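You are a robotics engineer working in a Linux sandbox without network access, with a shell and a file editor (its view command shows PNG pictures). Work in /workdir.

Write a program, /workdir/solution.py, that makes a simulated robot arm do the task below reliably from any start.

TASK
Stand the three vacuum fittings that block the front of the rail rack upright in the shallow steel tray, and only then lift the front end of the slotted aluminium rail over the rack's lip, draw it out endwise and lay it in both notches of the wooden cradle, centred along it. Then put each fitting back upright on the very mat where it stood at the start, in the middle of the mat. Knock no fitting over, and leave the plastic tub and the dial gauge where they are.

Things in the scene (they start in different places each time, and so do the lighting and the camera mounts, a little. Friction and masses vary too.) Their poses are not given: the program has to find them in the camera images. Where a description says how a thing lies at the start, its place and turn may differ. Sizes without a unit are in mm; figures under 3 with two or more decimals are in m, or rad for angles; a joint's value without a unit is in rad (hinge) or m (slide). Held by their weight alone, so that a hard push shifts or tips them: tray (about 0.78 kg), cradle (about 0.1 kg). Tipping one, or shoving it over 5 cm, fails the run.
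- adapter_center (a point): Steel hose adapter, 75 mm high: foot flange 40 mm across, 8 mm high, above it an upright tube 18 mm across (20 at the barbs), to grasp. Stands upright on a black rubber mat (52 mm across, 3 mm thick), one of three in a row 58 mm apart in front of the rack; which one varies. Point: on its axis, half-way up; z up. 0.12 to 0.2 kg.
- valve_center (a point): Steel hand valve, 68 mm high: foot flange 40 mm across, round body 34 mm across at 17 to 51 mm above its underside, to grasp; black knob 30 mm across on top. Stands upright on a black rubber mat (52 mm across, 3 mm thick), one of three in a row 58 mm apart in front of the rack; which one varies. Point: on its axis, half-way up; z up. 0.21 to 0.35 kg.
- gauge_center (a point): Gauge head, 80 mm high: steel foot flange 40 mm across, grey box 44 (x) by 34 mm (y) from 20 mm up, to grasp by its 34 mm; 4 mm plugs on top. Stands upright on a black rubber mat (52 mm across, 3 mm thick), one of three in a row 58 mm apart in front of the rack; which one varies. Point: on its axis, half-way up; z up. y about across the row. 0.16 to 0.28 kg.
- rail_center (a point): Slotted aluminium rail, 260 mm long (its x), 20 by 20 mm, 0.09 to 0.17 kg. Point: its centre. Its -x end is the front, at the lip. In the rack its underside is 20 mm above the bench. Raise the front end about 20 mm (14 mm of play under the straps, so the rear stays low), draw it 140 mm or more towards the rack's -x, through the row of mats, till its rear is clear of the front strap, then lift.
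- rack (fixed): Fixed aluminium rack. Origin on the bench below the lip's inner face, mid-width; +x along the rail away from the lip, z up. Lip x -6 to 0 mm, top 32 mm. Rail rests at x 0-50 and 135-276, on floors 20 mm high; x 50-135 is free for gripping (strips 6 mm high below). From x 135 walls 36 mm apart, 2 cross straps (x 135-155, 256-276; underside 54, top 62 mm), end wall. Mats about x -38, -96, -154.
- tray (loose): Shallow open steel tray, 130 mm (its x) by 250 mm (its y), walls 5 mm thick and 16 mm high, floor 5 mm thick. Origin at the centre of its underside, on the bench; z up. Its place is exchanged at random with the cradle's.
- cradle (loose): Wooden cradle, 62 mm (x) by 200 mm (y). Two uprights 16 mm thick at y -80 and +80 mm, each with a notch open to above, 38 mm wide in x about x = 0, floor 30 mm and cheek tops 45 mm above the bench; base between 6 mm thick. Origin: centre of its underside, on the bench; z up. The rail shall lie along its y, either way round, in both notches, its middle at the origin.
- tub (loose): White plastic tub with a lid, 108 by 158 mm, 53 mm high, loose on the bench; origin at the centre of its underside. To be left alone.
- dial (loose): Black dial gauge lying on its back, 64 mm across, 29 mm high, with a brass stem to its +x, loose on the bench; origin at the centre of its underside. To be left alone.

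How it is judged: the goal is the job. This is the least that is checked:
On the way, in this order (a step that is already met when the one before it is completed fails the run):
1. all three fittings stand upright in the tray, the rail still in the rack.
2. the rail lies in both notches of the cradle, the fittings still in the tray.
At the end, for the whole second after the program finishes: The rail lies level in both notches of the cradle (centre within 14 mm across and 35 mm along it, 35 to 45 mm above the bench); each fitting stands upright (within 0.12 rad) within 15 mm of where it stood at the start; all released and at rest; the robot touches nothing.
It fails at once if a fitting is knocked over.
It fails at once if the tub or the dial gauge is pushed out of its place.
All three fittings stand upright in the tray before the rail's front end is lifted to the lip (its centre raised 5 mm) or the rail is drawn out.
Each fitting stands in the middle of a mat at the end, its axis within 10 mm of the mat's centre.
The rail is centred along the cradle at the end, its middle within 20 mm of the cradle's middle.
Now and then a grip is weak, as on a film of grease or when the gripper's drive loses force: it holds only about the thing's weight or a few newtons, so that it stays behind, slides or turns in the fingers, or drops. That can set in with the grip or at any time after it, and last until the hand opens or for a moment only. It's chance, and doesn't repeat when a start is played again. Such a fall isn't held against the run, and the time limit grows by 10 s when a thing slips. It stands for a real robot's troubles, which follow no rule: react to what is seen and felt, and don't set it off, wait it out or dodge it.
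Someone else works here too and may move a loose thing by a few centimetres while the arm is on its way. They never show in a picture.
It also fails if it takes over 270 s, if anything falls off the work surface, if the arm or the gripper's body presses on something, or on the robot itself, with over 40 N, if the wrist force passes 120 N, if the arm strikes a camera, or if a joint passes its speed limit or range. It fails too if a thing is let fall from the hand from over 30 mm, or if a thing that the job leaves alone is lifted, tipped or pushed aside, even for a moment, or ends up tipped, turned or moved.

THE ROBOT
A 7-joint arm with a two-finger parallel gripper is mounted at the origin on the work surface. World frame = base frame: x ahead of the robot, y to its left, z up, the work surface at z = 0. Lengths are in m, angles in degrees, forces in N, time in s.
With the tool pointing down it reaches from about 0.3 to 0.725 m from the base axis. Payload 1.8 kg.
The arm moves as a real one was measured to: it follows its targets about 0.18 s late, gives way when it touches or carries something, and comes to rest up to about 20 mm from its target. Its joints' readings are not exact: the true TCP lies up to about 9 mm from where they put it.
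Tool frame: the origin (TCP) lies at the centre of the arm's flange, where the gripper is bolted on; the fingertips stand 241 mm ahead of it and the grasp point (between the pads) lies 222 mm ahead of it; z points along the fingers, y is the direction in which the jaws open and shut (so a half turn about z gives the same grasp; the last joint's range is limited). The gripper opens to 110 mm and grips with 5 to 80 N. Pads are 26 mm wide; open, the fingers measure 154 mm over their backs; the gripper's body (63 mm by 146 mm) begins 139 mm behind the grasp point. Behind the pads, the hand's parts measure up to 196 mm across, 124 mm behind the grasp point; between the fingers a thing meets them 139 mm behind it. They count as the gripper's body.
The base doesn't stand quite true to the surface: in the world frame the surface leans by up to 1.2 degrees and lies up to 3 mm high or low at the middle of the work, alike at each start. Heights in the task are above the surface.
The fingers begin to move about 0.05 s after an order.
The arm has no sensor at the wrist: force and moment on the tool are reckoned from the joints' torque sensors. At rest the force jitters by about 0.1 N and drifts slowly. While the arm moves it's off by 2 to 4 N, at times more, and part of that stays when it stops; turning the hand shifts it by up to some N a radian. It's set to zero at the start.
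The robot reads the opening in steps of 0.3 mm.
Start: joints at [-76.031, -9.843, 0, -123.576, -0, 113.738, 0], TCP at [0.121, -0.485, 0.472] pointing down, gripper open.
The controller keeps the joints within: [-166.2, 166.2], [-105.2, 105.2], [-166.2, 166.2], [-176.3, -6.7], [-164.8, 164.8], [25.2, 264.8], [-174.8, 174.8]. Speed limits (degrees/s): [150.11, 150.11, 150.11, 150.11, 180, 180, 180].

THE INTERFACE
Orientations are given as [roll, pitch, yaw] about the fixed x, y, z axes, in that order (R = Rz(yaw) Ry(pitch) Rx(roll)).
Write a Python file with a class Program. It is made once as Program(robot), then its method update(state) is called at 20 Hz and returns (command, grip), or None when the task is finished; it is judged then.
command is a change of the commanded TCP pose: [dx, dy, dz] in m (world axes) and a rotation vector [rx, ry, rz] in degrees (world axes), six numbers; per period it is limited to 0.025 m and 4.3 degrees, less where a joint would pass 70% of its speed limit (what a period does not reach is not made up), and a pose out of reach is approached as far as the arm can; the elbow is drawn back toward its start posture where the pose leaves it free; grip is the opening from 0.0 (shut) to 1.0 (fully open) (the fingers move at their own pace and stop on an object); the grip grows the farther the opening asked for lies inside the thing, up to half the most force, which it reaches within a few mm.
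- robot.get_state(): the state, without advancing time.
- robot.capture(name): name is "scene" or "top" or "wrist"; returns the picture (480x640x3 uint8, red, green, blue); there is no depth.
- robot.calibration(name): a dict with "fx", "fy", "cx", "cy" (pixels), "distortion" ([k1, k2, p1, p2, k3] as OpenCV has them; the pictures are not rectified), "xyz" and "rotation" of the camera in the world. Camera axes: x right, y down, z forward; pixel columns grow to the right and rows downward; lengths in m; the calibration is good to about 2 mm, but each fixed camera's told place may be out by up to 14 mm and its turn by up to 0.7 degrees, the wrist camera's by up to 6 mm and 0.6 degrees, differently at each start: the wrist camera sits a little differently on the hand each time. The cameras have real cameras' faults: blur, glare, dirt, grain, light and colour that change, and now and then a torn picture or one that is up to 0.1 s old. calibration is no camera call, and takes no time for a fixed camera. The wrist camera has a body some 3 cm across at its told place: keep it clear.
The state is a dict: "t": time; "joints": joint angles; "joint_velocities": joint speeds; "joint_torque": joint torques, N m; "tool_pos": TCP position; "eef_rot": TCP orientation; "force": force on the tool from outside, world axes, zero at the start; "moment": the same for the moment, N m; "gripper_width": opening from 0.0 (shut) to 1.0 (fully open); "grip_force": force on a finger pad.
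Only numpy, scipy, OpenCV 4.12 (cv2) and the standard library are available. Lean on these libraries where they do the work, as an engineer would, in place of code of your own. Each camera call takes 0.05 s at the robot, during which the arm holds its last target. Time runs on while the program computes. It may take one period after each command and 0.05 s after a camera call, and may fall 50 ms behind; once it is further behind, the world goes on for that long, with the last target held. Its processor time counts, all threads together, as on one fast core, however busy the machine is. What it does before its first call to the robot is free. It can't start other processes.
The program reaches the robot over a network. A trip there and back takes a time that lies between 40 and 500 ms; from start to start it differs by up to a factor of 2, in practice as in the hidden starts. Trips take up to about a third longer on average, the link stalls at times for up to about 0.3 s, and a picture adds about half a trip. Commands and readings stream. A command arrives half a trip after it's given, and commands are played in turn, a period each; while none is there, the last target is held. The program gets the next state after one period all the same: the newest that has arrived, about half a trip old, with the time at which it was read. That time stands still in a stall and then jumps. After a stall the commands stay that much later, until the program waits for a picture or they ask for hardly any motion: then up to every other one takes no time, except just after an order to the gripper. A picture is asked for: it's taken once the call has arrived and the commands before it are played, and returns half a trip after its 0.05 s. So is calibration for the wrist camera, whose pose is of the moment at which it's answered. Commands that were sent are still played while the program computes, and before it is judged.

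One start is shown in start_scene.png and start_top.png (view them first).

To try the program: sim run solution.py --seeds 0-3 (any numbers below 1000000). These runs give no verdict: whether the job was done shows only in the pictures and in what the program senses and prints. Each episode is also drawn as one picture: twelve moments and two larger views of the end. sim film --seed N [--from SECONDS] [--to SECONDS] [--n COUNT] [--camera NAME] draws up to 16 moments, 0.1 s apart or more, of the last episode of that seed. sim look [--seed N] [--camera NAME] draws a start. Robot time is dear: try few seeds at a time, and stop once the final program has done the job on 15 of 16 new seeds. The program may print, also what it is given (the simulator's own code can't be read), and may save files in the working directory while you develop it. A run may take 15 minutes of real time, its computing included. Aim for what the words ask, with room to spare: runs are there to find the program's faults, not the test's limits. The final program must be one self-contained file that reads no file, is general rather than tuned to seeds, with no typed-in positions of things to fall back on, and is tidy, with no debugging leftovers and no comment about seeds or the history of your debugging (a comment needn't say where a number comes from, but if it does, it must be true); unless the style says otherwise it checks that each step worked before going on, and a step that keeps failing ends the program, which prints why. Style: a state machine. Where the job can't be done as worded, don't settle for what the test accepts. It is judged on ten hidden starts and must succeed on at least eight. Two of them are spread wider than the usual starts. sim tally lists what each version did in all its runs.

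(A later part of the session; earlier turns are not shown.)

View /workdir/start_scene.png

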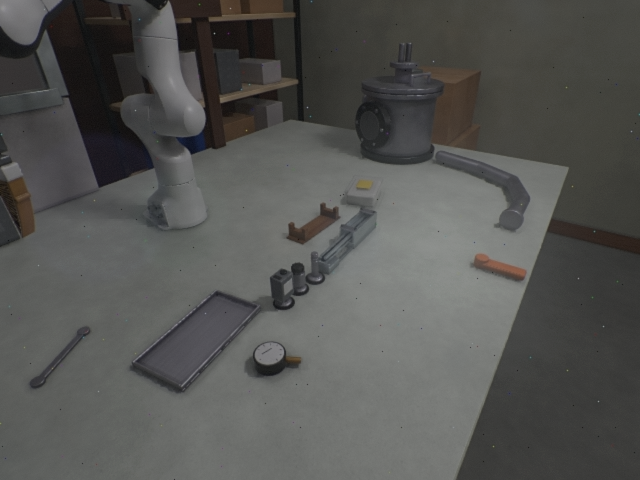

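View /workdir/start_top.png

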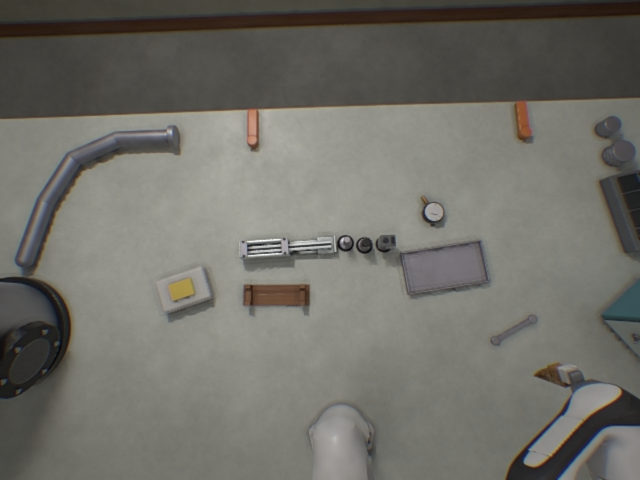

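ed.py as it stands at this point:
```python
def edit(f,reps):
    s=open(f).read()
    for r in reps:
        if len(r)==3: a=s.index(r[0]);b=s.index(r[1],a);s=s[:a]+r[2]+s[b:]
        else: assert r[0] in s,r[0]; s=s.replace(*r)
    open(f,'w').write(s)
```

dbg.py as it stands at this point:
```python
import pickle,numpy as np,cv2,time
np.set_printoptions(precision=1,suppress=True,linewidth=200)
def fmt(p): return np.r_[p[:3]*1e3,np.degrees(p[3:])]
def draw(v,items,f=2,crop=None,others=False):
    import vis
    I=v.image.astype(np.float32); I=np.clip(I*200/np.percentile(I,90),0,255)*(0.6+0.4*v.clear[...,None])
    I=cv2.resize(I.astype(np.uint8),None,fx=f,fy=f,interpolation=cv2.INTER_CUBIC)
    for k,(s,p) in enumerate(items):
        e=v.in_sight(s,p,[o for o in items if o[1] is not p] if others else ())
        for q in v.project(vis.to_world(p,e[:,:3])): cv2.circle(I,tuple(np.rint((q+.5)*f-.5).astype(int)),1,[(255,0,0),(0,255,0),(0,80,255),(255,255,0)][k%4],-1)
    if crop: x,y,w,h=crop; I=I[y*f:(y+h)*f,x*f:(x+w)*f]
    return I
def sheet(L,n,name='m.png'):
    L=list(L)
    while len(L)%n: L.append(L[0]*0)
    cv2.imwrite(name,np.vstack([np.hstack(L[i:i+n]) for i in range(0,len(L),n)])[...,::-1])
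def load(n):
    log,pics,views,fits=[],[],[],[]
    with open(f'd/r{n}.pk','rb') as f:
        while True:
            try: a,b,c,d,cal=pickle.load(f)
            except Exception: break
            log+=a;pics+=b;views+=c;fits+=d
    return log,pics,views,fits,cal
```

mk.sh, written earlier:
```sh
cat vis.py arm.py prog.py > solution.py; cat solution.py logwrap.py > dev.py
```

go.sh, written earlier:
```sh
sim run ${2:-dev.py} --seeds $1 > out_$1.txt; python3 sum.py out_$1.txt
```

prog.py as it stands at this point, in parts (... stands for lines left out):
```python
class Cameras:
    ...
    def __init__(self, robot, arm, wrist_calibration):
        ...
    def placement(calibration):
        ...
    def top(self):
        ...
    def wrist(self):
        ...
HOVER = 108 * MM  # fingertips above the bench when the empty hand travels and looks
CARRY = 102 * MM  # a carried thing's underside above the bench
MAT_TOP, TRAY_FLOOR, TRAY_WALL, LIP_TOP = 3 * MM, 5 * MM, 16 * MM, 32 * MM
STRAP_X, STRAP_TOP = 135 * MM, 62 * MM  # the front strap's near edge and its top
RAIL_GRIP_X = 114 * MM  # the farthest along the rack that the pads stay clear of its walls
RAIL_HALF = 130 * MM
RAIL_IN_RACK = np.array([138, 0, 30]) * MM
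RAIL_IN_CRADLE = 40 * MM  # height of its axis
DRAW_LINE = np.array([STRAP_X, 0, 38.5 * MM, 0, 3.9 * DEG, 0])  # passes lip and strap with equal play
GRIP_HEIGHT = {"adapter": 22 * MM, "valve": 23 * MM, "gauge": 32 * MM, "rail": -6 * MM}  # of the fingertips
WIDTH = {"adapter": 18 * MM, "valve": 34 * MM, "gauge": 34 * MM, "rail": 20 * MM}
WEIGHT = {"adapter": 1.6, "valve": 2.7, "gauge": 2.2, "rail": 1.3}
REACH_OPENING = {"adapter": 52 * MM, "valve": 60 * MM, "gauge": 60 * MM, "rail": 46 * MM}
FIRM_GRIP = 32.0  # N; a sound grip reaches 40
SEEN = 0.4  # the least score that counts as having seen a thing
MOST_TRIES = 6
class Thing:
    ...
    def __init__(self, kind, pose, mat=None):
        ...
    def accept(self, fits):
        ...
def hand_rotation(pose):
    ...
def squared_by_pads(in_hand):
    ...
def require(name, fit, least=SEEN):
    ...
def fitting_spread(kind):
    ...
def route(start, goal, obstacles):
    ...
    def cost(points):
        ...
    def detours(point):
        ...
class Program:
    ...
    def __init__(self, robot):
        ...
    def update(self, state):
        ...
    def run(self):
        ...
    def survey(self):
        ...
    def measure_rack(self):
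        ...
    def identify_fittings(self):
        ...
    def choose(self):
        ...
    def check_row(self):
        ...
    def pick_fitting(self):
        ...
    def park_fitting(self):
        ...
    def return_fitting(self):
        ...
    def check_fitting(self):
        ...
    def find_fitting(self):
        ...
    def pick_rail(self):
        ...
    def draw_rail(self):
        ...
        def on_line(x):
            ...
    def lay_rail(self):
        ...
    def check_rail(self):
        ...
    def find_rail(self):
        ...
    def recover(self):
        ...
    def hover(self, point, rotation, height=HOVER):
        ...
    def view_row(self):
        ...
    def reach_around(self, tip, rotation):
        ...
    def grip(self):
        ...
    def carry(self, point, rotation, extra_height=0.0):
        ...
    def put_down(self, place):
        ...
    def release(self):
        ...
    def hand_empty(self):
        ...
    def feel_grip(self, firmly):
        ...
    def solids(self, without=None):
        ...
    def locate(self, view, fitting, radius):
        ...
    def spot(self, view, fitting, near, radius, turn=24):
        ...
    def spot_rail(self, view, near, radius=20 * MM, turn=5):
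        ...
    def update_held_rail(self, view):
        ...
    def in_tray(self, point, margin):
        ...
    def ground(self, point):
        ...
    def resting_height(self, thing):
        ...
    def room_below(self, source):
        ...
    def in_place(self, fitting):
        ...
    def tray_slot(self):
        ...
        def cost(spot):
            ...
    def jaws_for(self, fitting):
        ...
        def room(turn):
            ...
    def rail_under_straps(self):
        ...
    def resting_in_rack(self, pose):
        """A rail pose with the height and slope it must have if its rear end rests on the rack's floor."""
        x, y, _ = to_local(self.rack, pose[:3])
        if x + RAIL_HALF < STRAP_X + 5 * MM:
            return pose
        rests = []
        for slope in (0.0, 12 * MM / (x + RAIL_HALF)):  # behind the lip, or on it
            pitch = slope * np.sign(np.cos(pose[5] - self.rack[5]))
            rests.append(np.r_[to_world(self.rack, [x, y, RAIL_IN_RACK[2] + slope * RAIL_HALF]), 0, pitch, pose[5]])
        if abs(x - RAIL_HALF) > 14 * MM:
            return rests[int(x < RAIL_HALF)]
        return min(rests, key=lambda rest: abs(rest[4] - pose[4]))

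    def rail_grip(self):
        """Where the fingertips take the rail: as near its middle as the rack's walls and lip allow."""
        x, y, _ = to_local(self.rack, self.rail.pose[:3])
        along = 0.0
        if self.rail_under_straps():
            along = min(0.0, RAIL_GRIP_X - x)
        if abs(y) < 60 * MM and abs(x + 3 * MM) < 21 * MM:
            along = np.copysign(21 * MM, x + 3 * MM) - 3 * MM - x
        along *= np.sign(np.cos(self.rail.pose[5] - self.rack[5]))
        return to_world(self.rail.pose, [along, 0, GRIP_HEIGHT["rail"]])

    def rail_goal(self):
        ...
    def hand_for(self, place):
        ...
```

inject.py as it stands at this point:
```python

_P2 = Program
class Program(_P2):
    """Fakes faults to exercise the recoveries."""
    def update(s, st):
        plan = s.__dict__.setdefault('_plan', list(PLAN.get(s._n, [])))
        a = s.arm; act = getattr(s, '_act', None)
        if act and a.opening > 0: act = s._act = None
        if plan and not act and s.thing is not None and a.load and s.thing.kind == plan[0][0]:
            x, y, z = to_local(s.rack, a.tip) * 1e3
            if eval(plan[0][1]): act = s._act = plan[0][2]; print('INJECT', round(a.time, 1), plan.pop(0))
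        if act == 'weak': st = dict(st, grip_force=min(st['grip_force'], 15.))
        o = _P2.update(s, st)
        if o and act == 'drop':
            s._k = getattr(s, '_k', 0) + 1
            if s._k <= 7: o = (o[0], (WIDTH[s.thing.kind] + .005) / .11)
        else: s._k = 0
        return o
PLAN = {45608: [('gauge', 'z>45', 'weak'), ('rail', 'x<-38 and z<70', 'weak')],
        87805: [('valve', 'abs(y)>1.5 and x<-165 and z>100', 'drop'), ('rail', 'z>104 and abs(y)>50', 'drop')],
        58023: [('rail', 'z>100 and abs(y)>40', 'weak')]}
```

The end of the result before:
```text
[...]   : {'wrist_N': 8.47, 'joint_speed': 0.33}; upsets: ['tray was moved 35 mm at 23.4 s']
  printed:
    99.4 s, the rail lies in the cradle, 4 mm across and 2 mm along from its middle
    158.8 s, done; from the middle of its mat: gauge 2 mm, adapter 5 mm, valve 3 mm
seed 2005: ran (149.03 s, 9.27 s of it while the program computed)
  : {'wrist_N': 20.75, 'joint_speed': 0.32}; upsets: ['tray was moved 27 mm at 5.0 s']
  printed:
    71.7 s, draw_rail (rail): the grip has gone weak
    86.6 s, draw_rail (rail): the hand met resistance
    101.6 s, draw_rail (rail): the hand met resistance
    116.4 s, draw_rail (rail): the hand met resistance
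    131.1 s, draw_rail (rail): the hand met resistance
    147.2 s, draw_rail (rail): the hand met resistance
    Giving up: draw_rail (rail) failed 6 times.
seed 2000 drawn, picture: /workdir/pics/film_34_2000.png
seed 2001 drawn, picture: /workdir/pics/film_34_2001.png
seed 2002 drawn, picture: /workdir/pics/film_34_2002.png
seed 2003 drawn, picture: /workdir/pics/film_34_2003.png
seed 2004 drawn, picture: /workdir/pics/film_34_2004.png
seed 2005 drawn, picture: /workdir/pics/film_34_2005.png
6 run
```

```bash
cd /workdir; cp $(sim film --seed 2005 --from 66 --to 88.5 --n 16 --camera wrist | cut -d' ' -f2) m.png; cp $(sim film --seed 2005 --from 80.5 --to 87 --n 4 --camera wrist | cut -d' ' -f2) m1.png
```

View /workdir/m.png

View /workdir/pics/film_34_2005.png

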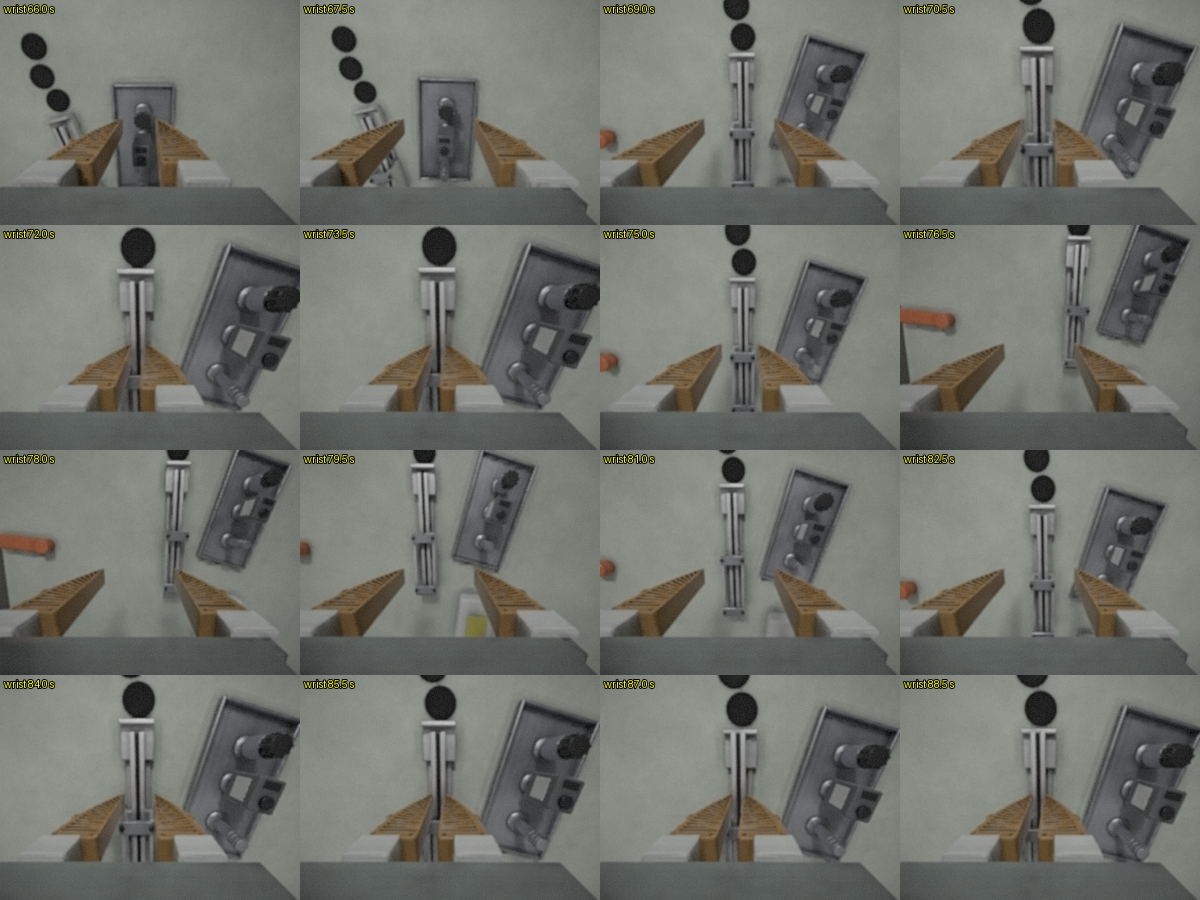

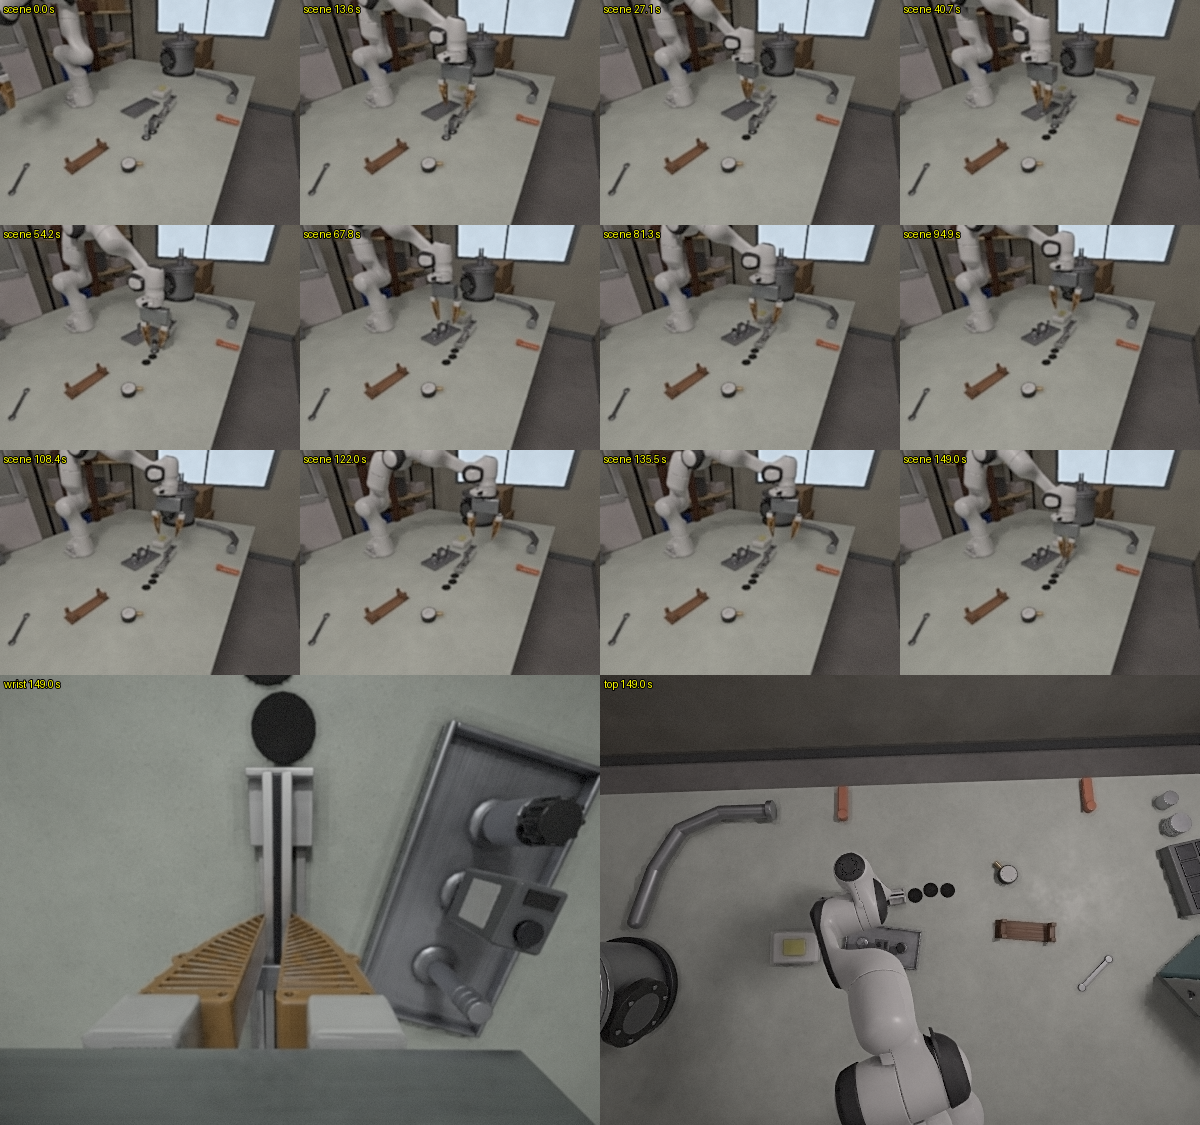

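```bash
cd /workdir; python3 - <<'E'
from ed import edit
edit('prog.py',[('        rests = []\n','    def rail_grip','''        on_lip = x - RAIL_HALF < -11 * MM  # in doubt it counts as behind the lip, and gets the full lift
        slope = on_lip * 12 * MM / (x + RAIL_HALF)
        pitch = slope * np.sign(np.cos(pose[5] - self.rack[5]))
        return np.r_[to_world(self.rack, [x, y, RAIL_IN_RACK[2] + slope * RAIL_HALF]), 0, pitch, pose[5]]

''')])
s=open('inject.py').read()
s=s[:s.index('PLAN = ')].replace('PLAN.get(s._n, [])','PLAN')+'''PLAN = [('rail', 'True', 'weak'), ('rail', 'to_local(s.rack,a.aim)[0]-s.rail.in_hand[0]-.13<-.004', 'weak')]
_rr = _P.resting_in_rack
def _r2(s, p):
    o = _rr(s, p); print('REST front', round(to_local(s.rack, p[:3])[0]*1e3-130, 1), _f(p), '->', _f(o)); return o
_P.resting_in_rack = _r2
'''
open('inject.py','w').write(s)
E
sh mk.sh; cat dev.py inject.py > inj.py; python3 -c "import inj" && sh go.sh 2005,2003 inj.py
```

```text
seed 2005: ran (173.46 s, 6.24 s of it while the program computed)
  : {'wrist_N': 9.53, 'joint_speed': 0.32}; upsets: ['tray was moved 27 mm at 5.0 s']
    log 42540
    INJECT 70.9 ('rail', 'True', 'weak')
    GRIP 70.97 force 15.0 width 17.8 z 26
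    71.0 s, draw_rail (rail): the grip has gone weak
    REST front 12.1 571.3 176.4 33.4 -0.1 0.4 96.5 -> 571.3 176.4 32.3 0.0 0.0 96.5
    GRIP 72.66 force 15.0 width 17.8 z 27
    REST front 12.4 572.4 176.9 35.3 0.0 1.3 96.1 -> 572.4 176.9 32.3 0.0 0.0 96.1
    INJECT 85.6 ('rail', 'to_local(s.rack,a.aim)[0]-s.rail.in_hand[0]-.13<-.004', 'weak')
    GRIP 85.69 force 15.0 width 17.8 z 36
    85.7 s, draw_rail (rail): the grip has gone weak
    REST front -12.8 578.6 152.4 41.2 0.0 3.9 96.0 -> 578.6 152.4 38.6 0.0 2.8 96.0
    GRIP 87.43 force 15.0 width 17.8 z 36
    REST front -13.5 580.0 151.8 41.6 0.0 3.8 95.9 -> 580.0 151.8 38.7 0.0 2.8 95.9
       held rail -3.3 -0.0 233.8 180.0 -0.0 180.0 -> -4.3 -0.0 233.8 180.0 -0.0 180.0
       held rail -4.3 -0.0 233.8 180.0 -0.0 180.0 -> -4.3 -0.0 233.8 -180.0 -0.0 180.0
    118.7 s, the rail lies in the cradle, 2 mm across and 1 mm along from its middle
    171.9 s, done; from the middle of its mat: valve 2 mm, gauge 2 mm, adapter 2 mm
    minscore {'rack': 0.67, 'tray': 0.67, 'cradle': 0.64, 'valve': 0.65, 'gauge': 0.52, 'adapter': 0.63, 'mat': 0.88, 'rail': 0.86} touch [-2.9, -2.0, -2.2, -2.2, -1.8, 2.0, 2.0, 1.5]
    final [[0.8, -1.6], [0.7, 1.8], [2.0, -0.5]] rail [2.4 0.4]
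seed 2003: ran (204.93 s, 5.89 s of it while the program computed)
  : {'wrist_N': 8.34, 'joint_speed': 0.35}
    log 77008
    INJECT 85.2 ('rail', 'True', 'weak')
    GRIP 85.27 force 15.0 width 17.8 z 26
    85.3 s, draw_rail (rail): the grip has gone weak
    REST front 7.9 622.2 153.3 33.7 -0.2 0.6 97.0 -> 622.2 153.3 32.8 0.0 0.0 97.0
    GRIP 87.27 force 15.0 width 17.8 z 27
    REST front 6.5 623.5 152.0 36.1 0.0 1.2 96.5 -> 623.5 152.0 32.8 0.0 0.0 96.5
    INJECT 102.2 ('rail', 'to_local(s.rack,a.aim)[0]-s.rail.in_hand[0]-.13<-.004', 'weak')
    GRIP 102.28 force 15.0 width 17.8 z 35
    102.4 s, draw_rail (rail): the grip has gone weak
    REST front -11.3 626.4 134.7 41.2 0.0 3.8 96.7 -> 626.4 134.7 39.1 0.0 2.8 96.7
    GRIP 104.38 force 15.0 width 17.8 z 36
    REST front -11.2 627.1 135.0 42.5 0.0 3.9 96.3 -> 627.1 135.0 39.1 0.0 2.8 96.3
       held rail -2.6 -0.0 233.8 180.0 -0.3 180.0 -> -3.6 0.0 233.9 180.0 -0.3 180.0
       held rail -3.6 0.0 233.9 180.0 -0.3 180.0 -> -4.6 0.0 233.9 180.0 -0.3 180.0
    140.3 s, the rail lies in the cradle, 2 mm across and 1 mm along from its middle
    203.3 s, done; from the middle of its mat: gauge 1 mm, valve 3 mm, adapter 4 mm
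2 run
    minscore {'rack': 0.62, 'tray': 0.71, 'cradle': 0.67, 'gauge': 0.68, 'valve': 0.63, 'adapter': 0.63, 'mat': 0.91, 'rail': 0.88} touch [-0.7, -2.1, -2.1, -2.4, -3.2, 2.4, 2.0, 1.9]
    final [[-0.9, -1.0], [2.1, -1.6], [1.7, -3.2]] rail [2.2 0.4]
```

```bash
cd /workdir; md5sum solution.py; sim run solution.py --seeds 3000-3005 | tee f1.txt | sed 's/peaks (.*limit)//' | grep -v -e drawn, -e printed
```

```text
195dd6d0d4e4d4ea59590a4e81576b04  solution.py
seed 3000: ran (163.87 s, 3.44 s of it while the program computed)
  : {'wrist_N': 9.05, 'joint_speed': 0.3}; upsets: ['tray was moved 17 mm at 19.5 s']
    102.6 s, the rail lies in the cradle, 4 mm across and 2 mm along from its middle
    162.2 s, done; from the middle of its mat: valve 3 mm, adapter 4 mm, gauge 2 mm
seed 3001: ran (159.78 s, 3.5 s of it while the program computed)
  : {'wrist_N': 8.47, 'joint_speed': 0.29}
    100.4 s, the rail lies in the cradle, 5 mm across and 2 mm along from its middle
    158.1 s, done; from the middle of its mat: adapter 3 mm, valve 3 mm, gauge 2 mm
seed 3002: ran (169.8 s, 3.38 s of it while the program computed)
  : {'wrist_N': 10.06, 'joint_speed': 0.29}
    105.1 s, the rail lies in the cradle, 2 mm across and 3 mm along from its middle
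    168.2 s, done; from the middle of its mat: adapter 3 mm, valve 4 mm, gauge 2 mm
seed 3003: ran (158.19 s, 3.49 s of it while the program computed)
  : {'wrist_N': 9.22, 'joint_speed': 0.32}
    99.4 s, the rail lies in the cradle, 3 mm across and 1 mm along from its middle
    156.5 s, done; from the middle of its mat: adapter 2 mm, gauge 1 mm, valve 2 mm
seed 3004: ran (157.7 s, 3.44 s of it while the program computed)
  : {'wrist_N': 8.63, 'joint_speed': 0.3}
    100.8 s, the rail lies in the cradle, 4 mm across and 1 mm along from its middle
    156.0 s, done; from the middle of its mat: adapter 2 mm, valve 3 mm, gauge 3 mm
seed 3005: ran (159.29 s, 3.45 s of it while the program computed)
  : {'wrist_N': 8.49, 'joint_speed': 0.34}; upsets: ['tray was moved 35 mm at 23.8 s']
    100.2 s, the rail lies in the cradle, 0 mm across and 1 mm along from its middle
    157.7 s, done; from the middle of its mat: gauge 1 mm, adapter 1 mm, valve 3 mm
6 run
```

```bash
cd /workdir; sim run solution.py --seeds 3006-3010 | tee f2.txt | sed 's/peaks (.*limit)//' | grep -v -e drawn, -e printed; if [ $(grep -c "done;" f2.txt) = 5 ]; then sim run solution.py --seeds 3011-3015 | tee f3.txt | sed 's/peaks (.*limit)//' | grep -v -e drawn, -e printed; fi
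python3 - <<'E'
import cv2,glob,numpy as np
from dbg import sheet
F=sorted(glob.glob('pics/film_*_30??.png'),key=lambda f:f[-8:]);O=[]
for f in F:
    I=cv2.imread(f)[675:];J=np.ascontiguousarray(np.hstack([I[20:320,190:390],I[70:370,720:1120]])[...,::-1]);cv2.putText(J,f[-8:-4],(5,20),0,.6,(255,255,0),2);O.append(J)
sheet(O,3)
E
```

View /workdir/m.png

```text
seed 3006: ran (161.42 s, 3.4 s of it while the program computed)
  : {'wrist_N': 9.13, 'joint_speed': 0.29}; upsets: ['tray was moved 27 mm at 17.7 s']
    100.0 s, the rail lies in the cradle, 2 mm across and 0 mm along from its middle
    159.7 s, done; from the middle of its mat: valve 2 mm, adapter 3 mm, gauge 3 mm
seed 3007: ran (158.27 s, 3.41 s of it while the program computed)
  : {'wrist_N': 8.1, 'joint_speed': 0.31}; upsets: ['tray was moved 22 mm at 19.3 s']
    99.5 s, the rail lies in the cradle, 5 mm across and 1 mm along from its middle
    156.7 s, done; from the middle of its mat: valve 2 mm, adapter 3 mm, gauge 2 mm
seed 3008: ran (178.12 s, 3.52 s of it while the program computed)
  : {'wrist_N': 8.81, 'joint_speed': 0.31}; upsets: ['tray was moved 26 mm at 25.8 s']
    110.9 s, the rail lies in the cradle, 2 mm across and 3 mm along from its middle
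    176.4 s, done; from the middle of its mat: gauge 2 mm, adapter 3 mm, valve 5 mm
seed 3009: ran (166.66 s, 3.47 s of it while the program computed)
  : {'wrist_N': 8.91, 'joint_speed': 0.33}; upsets: ['tray was moved 21 mm at 5.9 s']
    102.0 s, the rail lies in the cradle, 2 mm across and 1 mm along from its middle
    165.0 s, done; from the middle of its mat: adapter 1 mm, gauge 1 mm, valve 2 mm
seed 3010: ran (162.51 s, 3.35 s of it while the program computed)
  : {'wrist_N': 9.47, 'joint_speed': 0.33}; upsets: ['tray was moved 18 mm at 16.9 s']
    102.5 s, the rail lies in the cradle, 4 mm across and 2 mm along from its middle
    160.8 s, done; from the middle of its mat: gauge 2 mm, adapter 2 mm, valve 4 mm
5 run
seed 3011: ran (161.22 s, 3.42 s of it while the program computed)
  : {'wrist_N': 9.02, 'joint_speed': 0.36}; upsets: ['tray was moved 27 mm at 5.4 s']
    101.5 s, the rail lies in the cradle, 2 mm across and 0 mm along from its middle
    159.6 s, done; from the middle of its mat: adapter 3 mm, gauge 2 mm, valve 2 mm
seed 3012: ran (149.77 s, 3.38 s of it while the program computed)
  : {'wrist_N': 9.3, 'joint_speed': 0.3}
    94.8 s, the rail lies in the cradle, 3 mm across and 1 mm along from its middle
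    148.2 s, done; from the middle of its mat: adapter 3 mm, valve 2 mm, gauge 3 mm
seed 3013: ran (147.39 s, 3.42 s of it while the program computed)
  : {'wrist_N': 8.37, 'joint_speed': 0.32}
    92.7 s, the rail lies in the cradle, 3 mm across and 2 mm along from its middle
    145.8 s, done; from the middle of its mat: adapter 2 mm, gauge 2 mm, valve 4 mm
seed 3014: ran (148.5 s, 3.48 s of it while the program computed)
  : {'wrist_N': 7.92, 'joint_speed': 0.36}; upsets: ['tray was moved 22 mm at 4.9 s']
    94.0 s, the rail lies in the cradle, 3 mm across and 1 mm along from its middle
    146.9 s, done; from the middle of its mat: valve 1 mm, adapter 2 mm, gauge 2 mm
seed 3015: ran (146.44 s, 3.32 s of it while the program computed)
  : {'wrist_N': 9.55, 'joint_speed': 0.31}; upsets: ['tray was moved 17 mm at 14.7 s']
    90.9 s, the rail lies in the cradle, 3 mm across and 2 mm along from its middle
    144.8 s, done; from the middle of its mat: valve 1 mm, adapter 2 mm, gauge 2 mm
5 run
```

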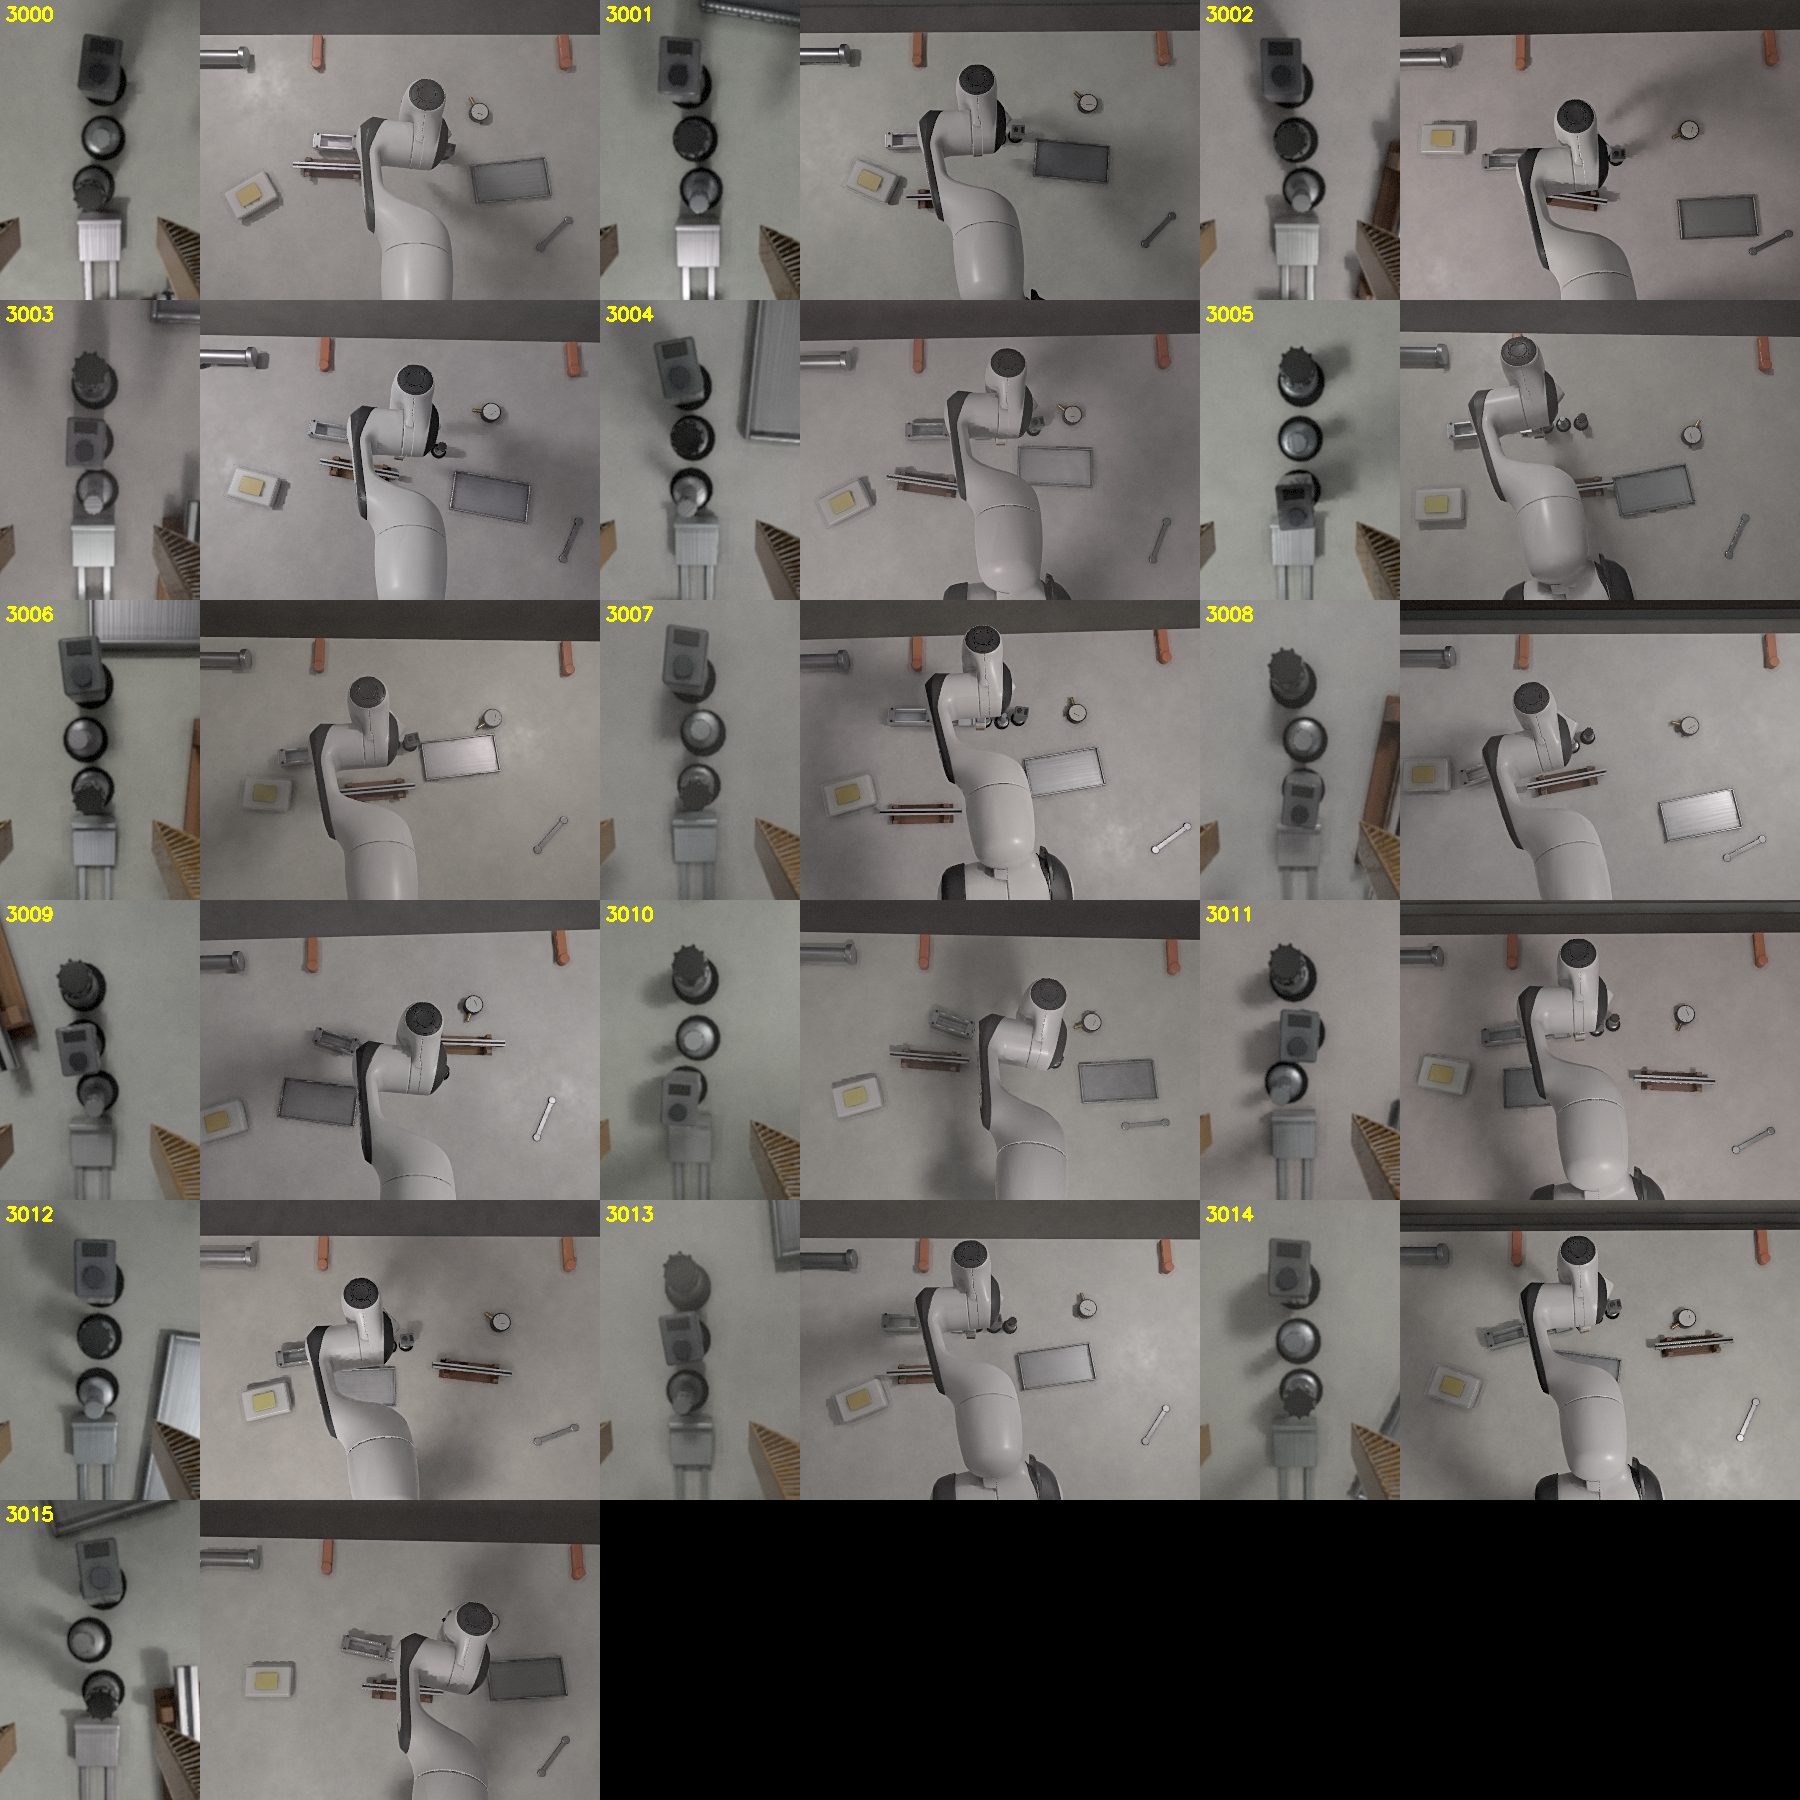

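```bash
cd /workdir; for s in 3007 3001 3013 3014; do cp $(sim film --seed $s --n 2 --camera top | cut -d' ' -f2) d/e$s.png; done
python3 - <<'E'
import cv2,numpy as np
O=[]
for s in (3007,3001,3013,3014):
    I=cv2.imread(f'd/e{s}.png');h=I.shape[0];w=h*4//3;a,b=I[:,:w],I[:,w:2*w]
    O.append(cv2.resize(np.hstack([a,b,cv2.convertScaleAbs(cv2.absdiff(a,b),alpha=4)]),(1800,450))[60:360])
cv2.imwrite('m.png',np.vstack(O))
E
md5sum solution.py; wc -l solution.py; grep -nE "seed|open\(|pickle" solution.py; sim tally | tail -20
```

View /workdir/m.png

```text
195dd6d0d4e4d4ea59590a4e81576b04  solution.py
1274 solution.py
version 1, p0.py: 2 runs, on seeds 0-1; peak wrist force 0 N, highest fall 0 mm, largest shift of a thing to be left alone 0 mm
version 2, p1.py: 2 runs, on seeds 0-1; peak wrist force 1 N, highest fall 0 mm, largest shift of a thing to be left alone 0 mm
version 3, dev.py: 1 runs, on seeds 2; peak wrist force 10 N, highest fall 0 mm, largest shift of a thing to be left alone 4 mm
version 4, dev.py: 4 runs, on seeds 2-5; peak wrist force 8 N, highest fall 0 mm, largest shift of a thing to be left alone 0 mm
version 5, dev.py: 3 runs, on seeds 2-4; peak wrist force 9 N, highest fall 0 mm, largest shift of a thing to be left alone 6 mm
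version 6, dev.py: 6 runs, on seeds 5-10; peak wrist force 10 N, highest fall 0 mm, largest shift of a thing to be left alone 452 mm
version 7, inj.py: 3 runs, on seeds 5-6,8; peak wrist force 10 N, highest fall 57 mm, largest shift of a thing to be left alone 292 mm
version 8, inj.py: 3 runs, on seeds 5-7; peak wrist force 10 N, highest fall 77 mm, largest shift of a thing to be left alone 6 mm
version 9, dev.py: 4 runs, on seeds 105,107,116,170; peak wrist force 9 N, highest fall 0 mm, largest shift of a thing to be left alone 4 mm
version 10, solution.py: 6 runs, on seeds 2000-2005; peak wrist force 21 N, highest fall 0 mm, largest shift of a thing to be left alone 343 mm
version 11, inj.py: 2 runs, on seeds 2003,2005; peak wrist force 10 N, highest fall 0 mm, largest shift of a thing to be left alone 5 mm
version 12, solution.py as it stands: 16 runs, on seeds 3000-3015; peak wrist force 10 N, highest fall 0 mm, largest shift of a thing to be left alone 7 mm
```

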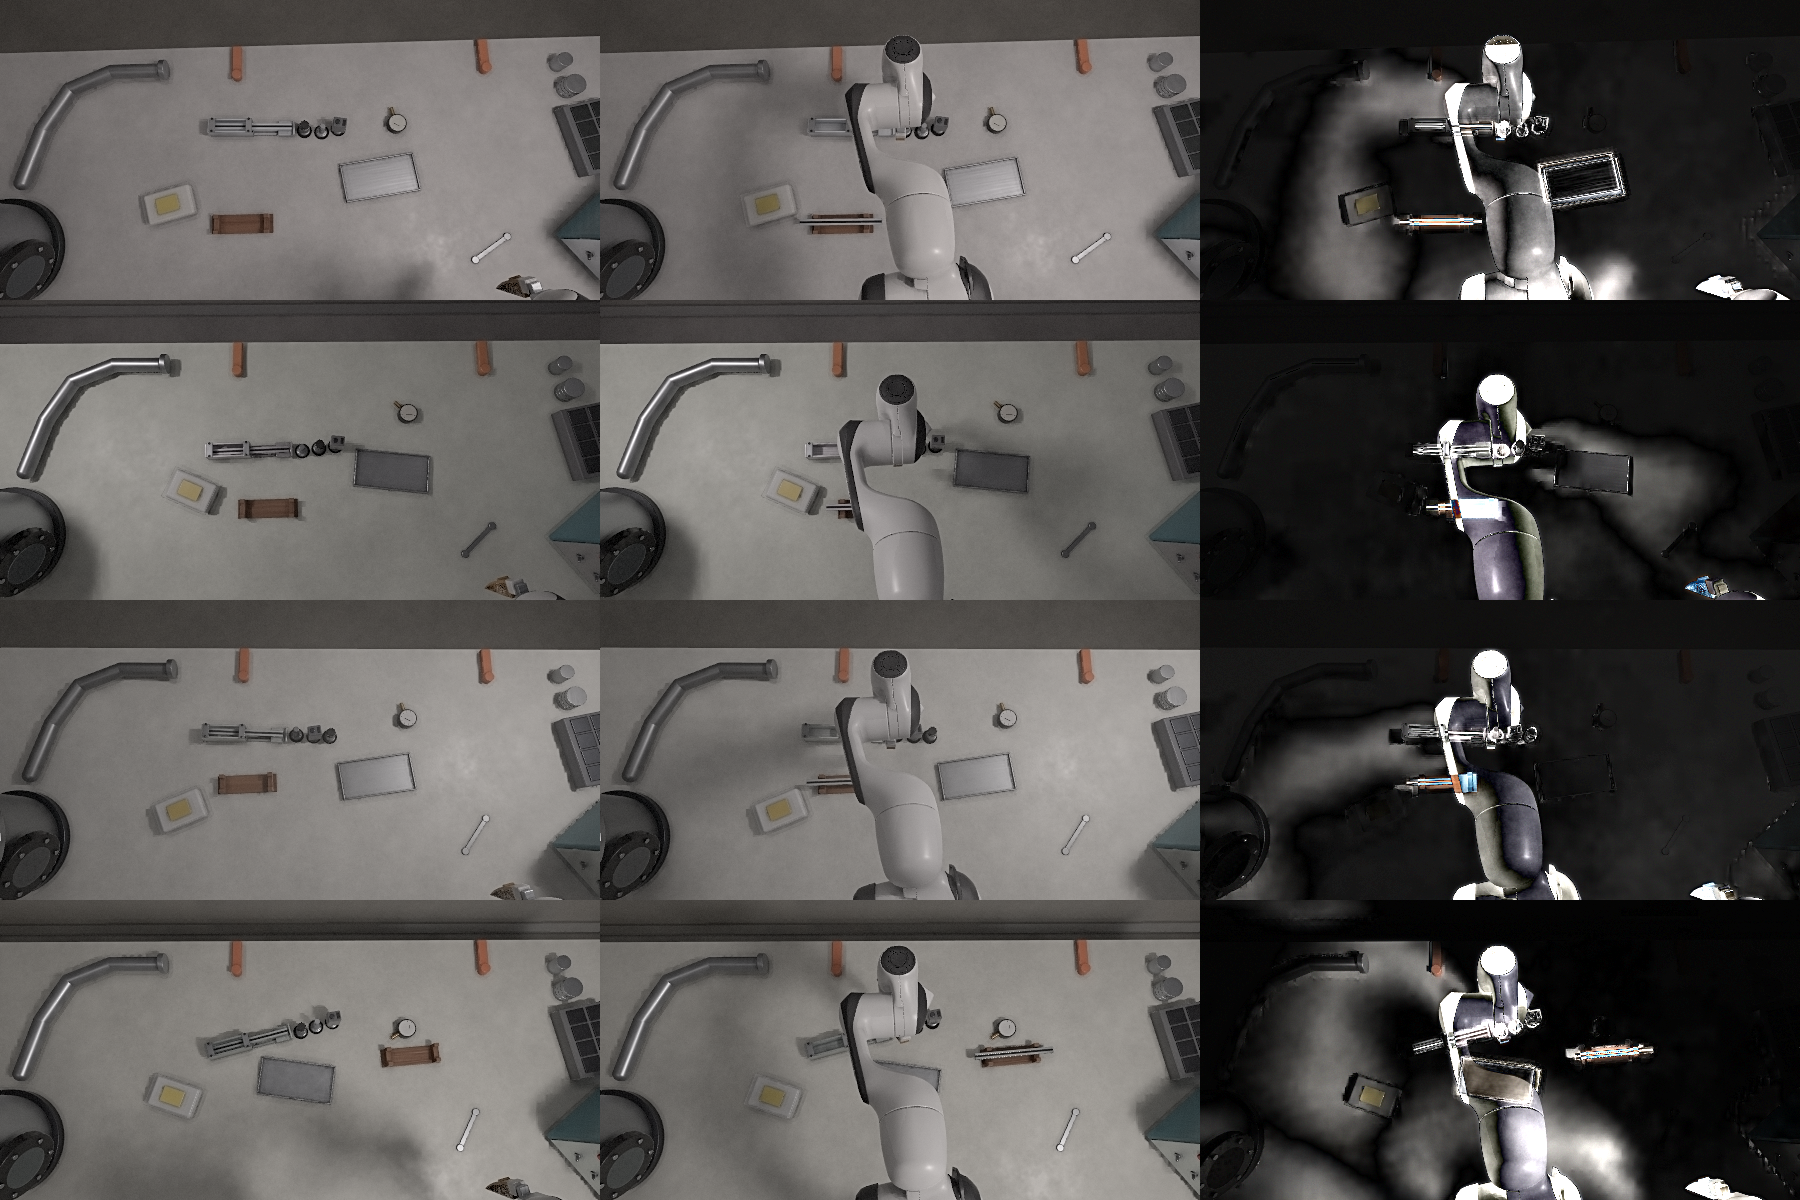

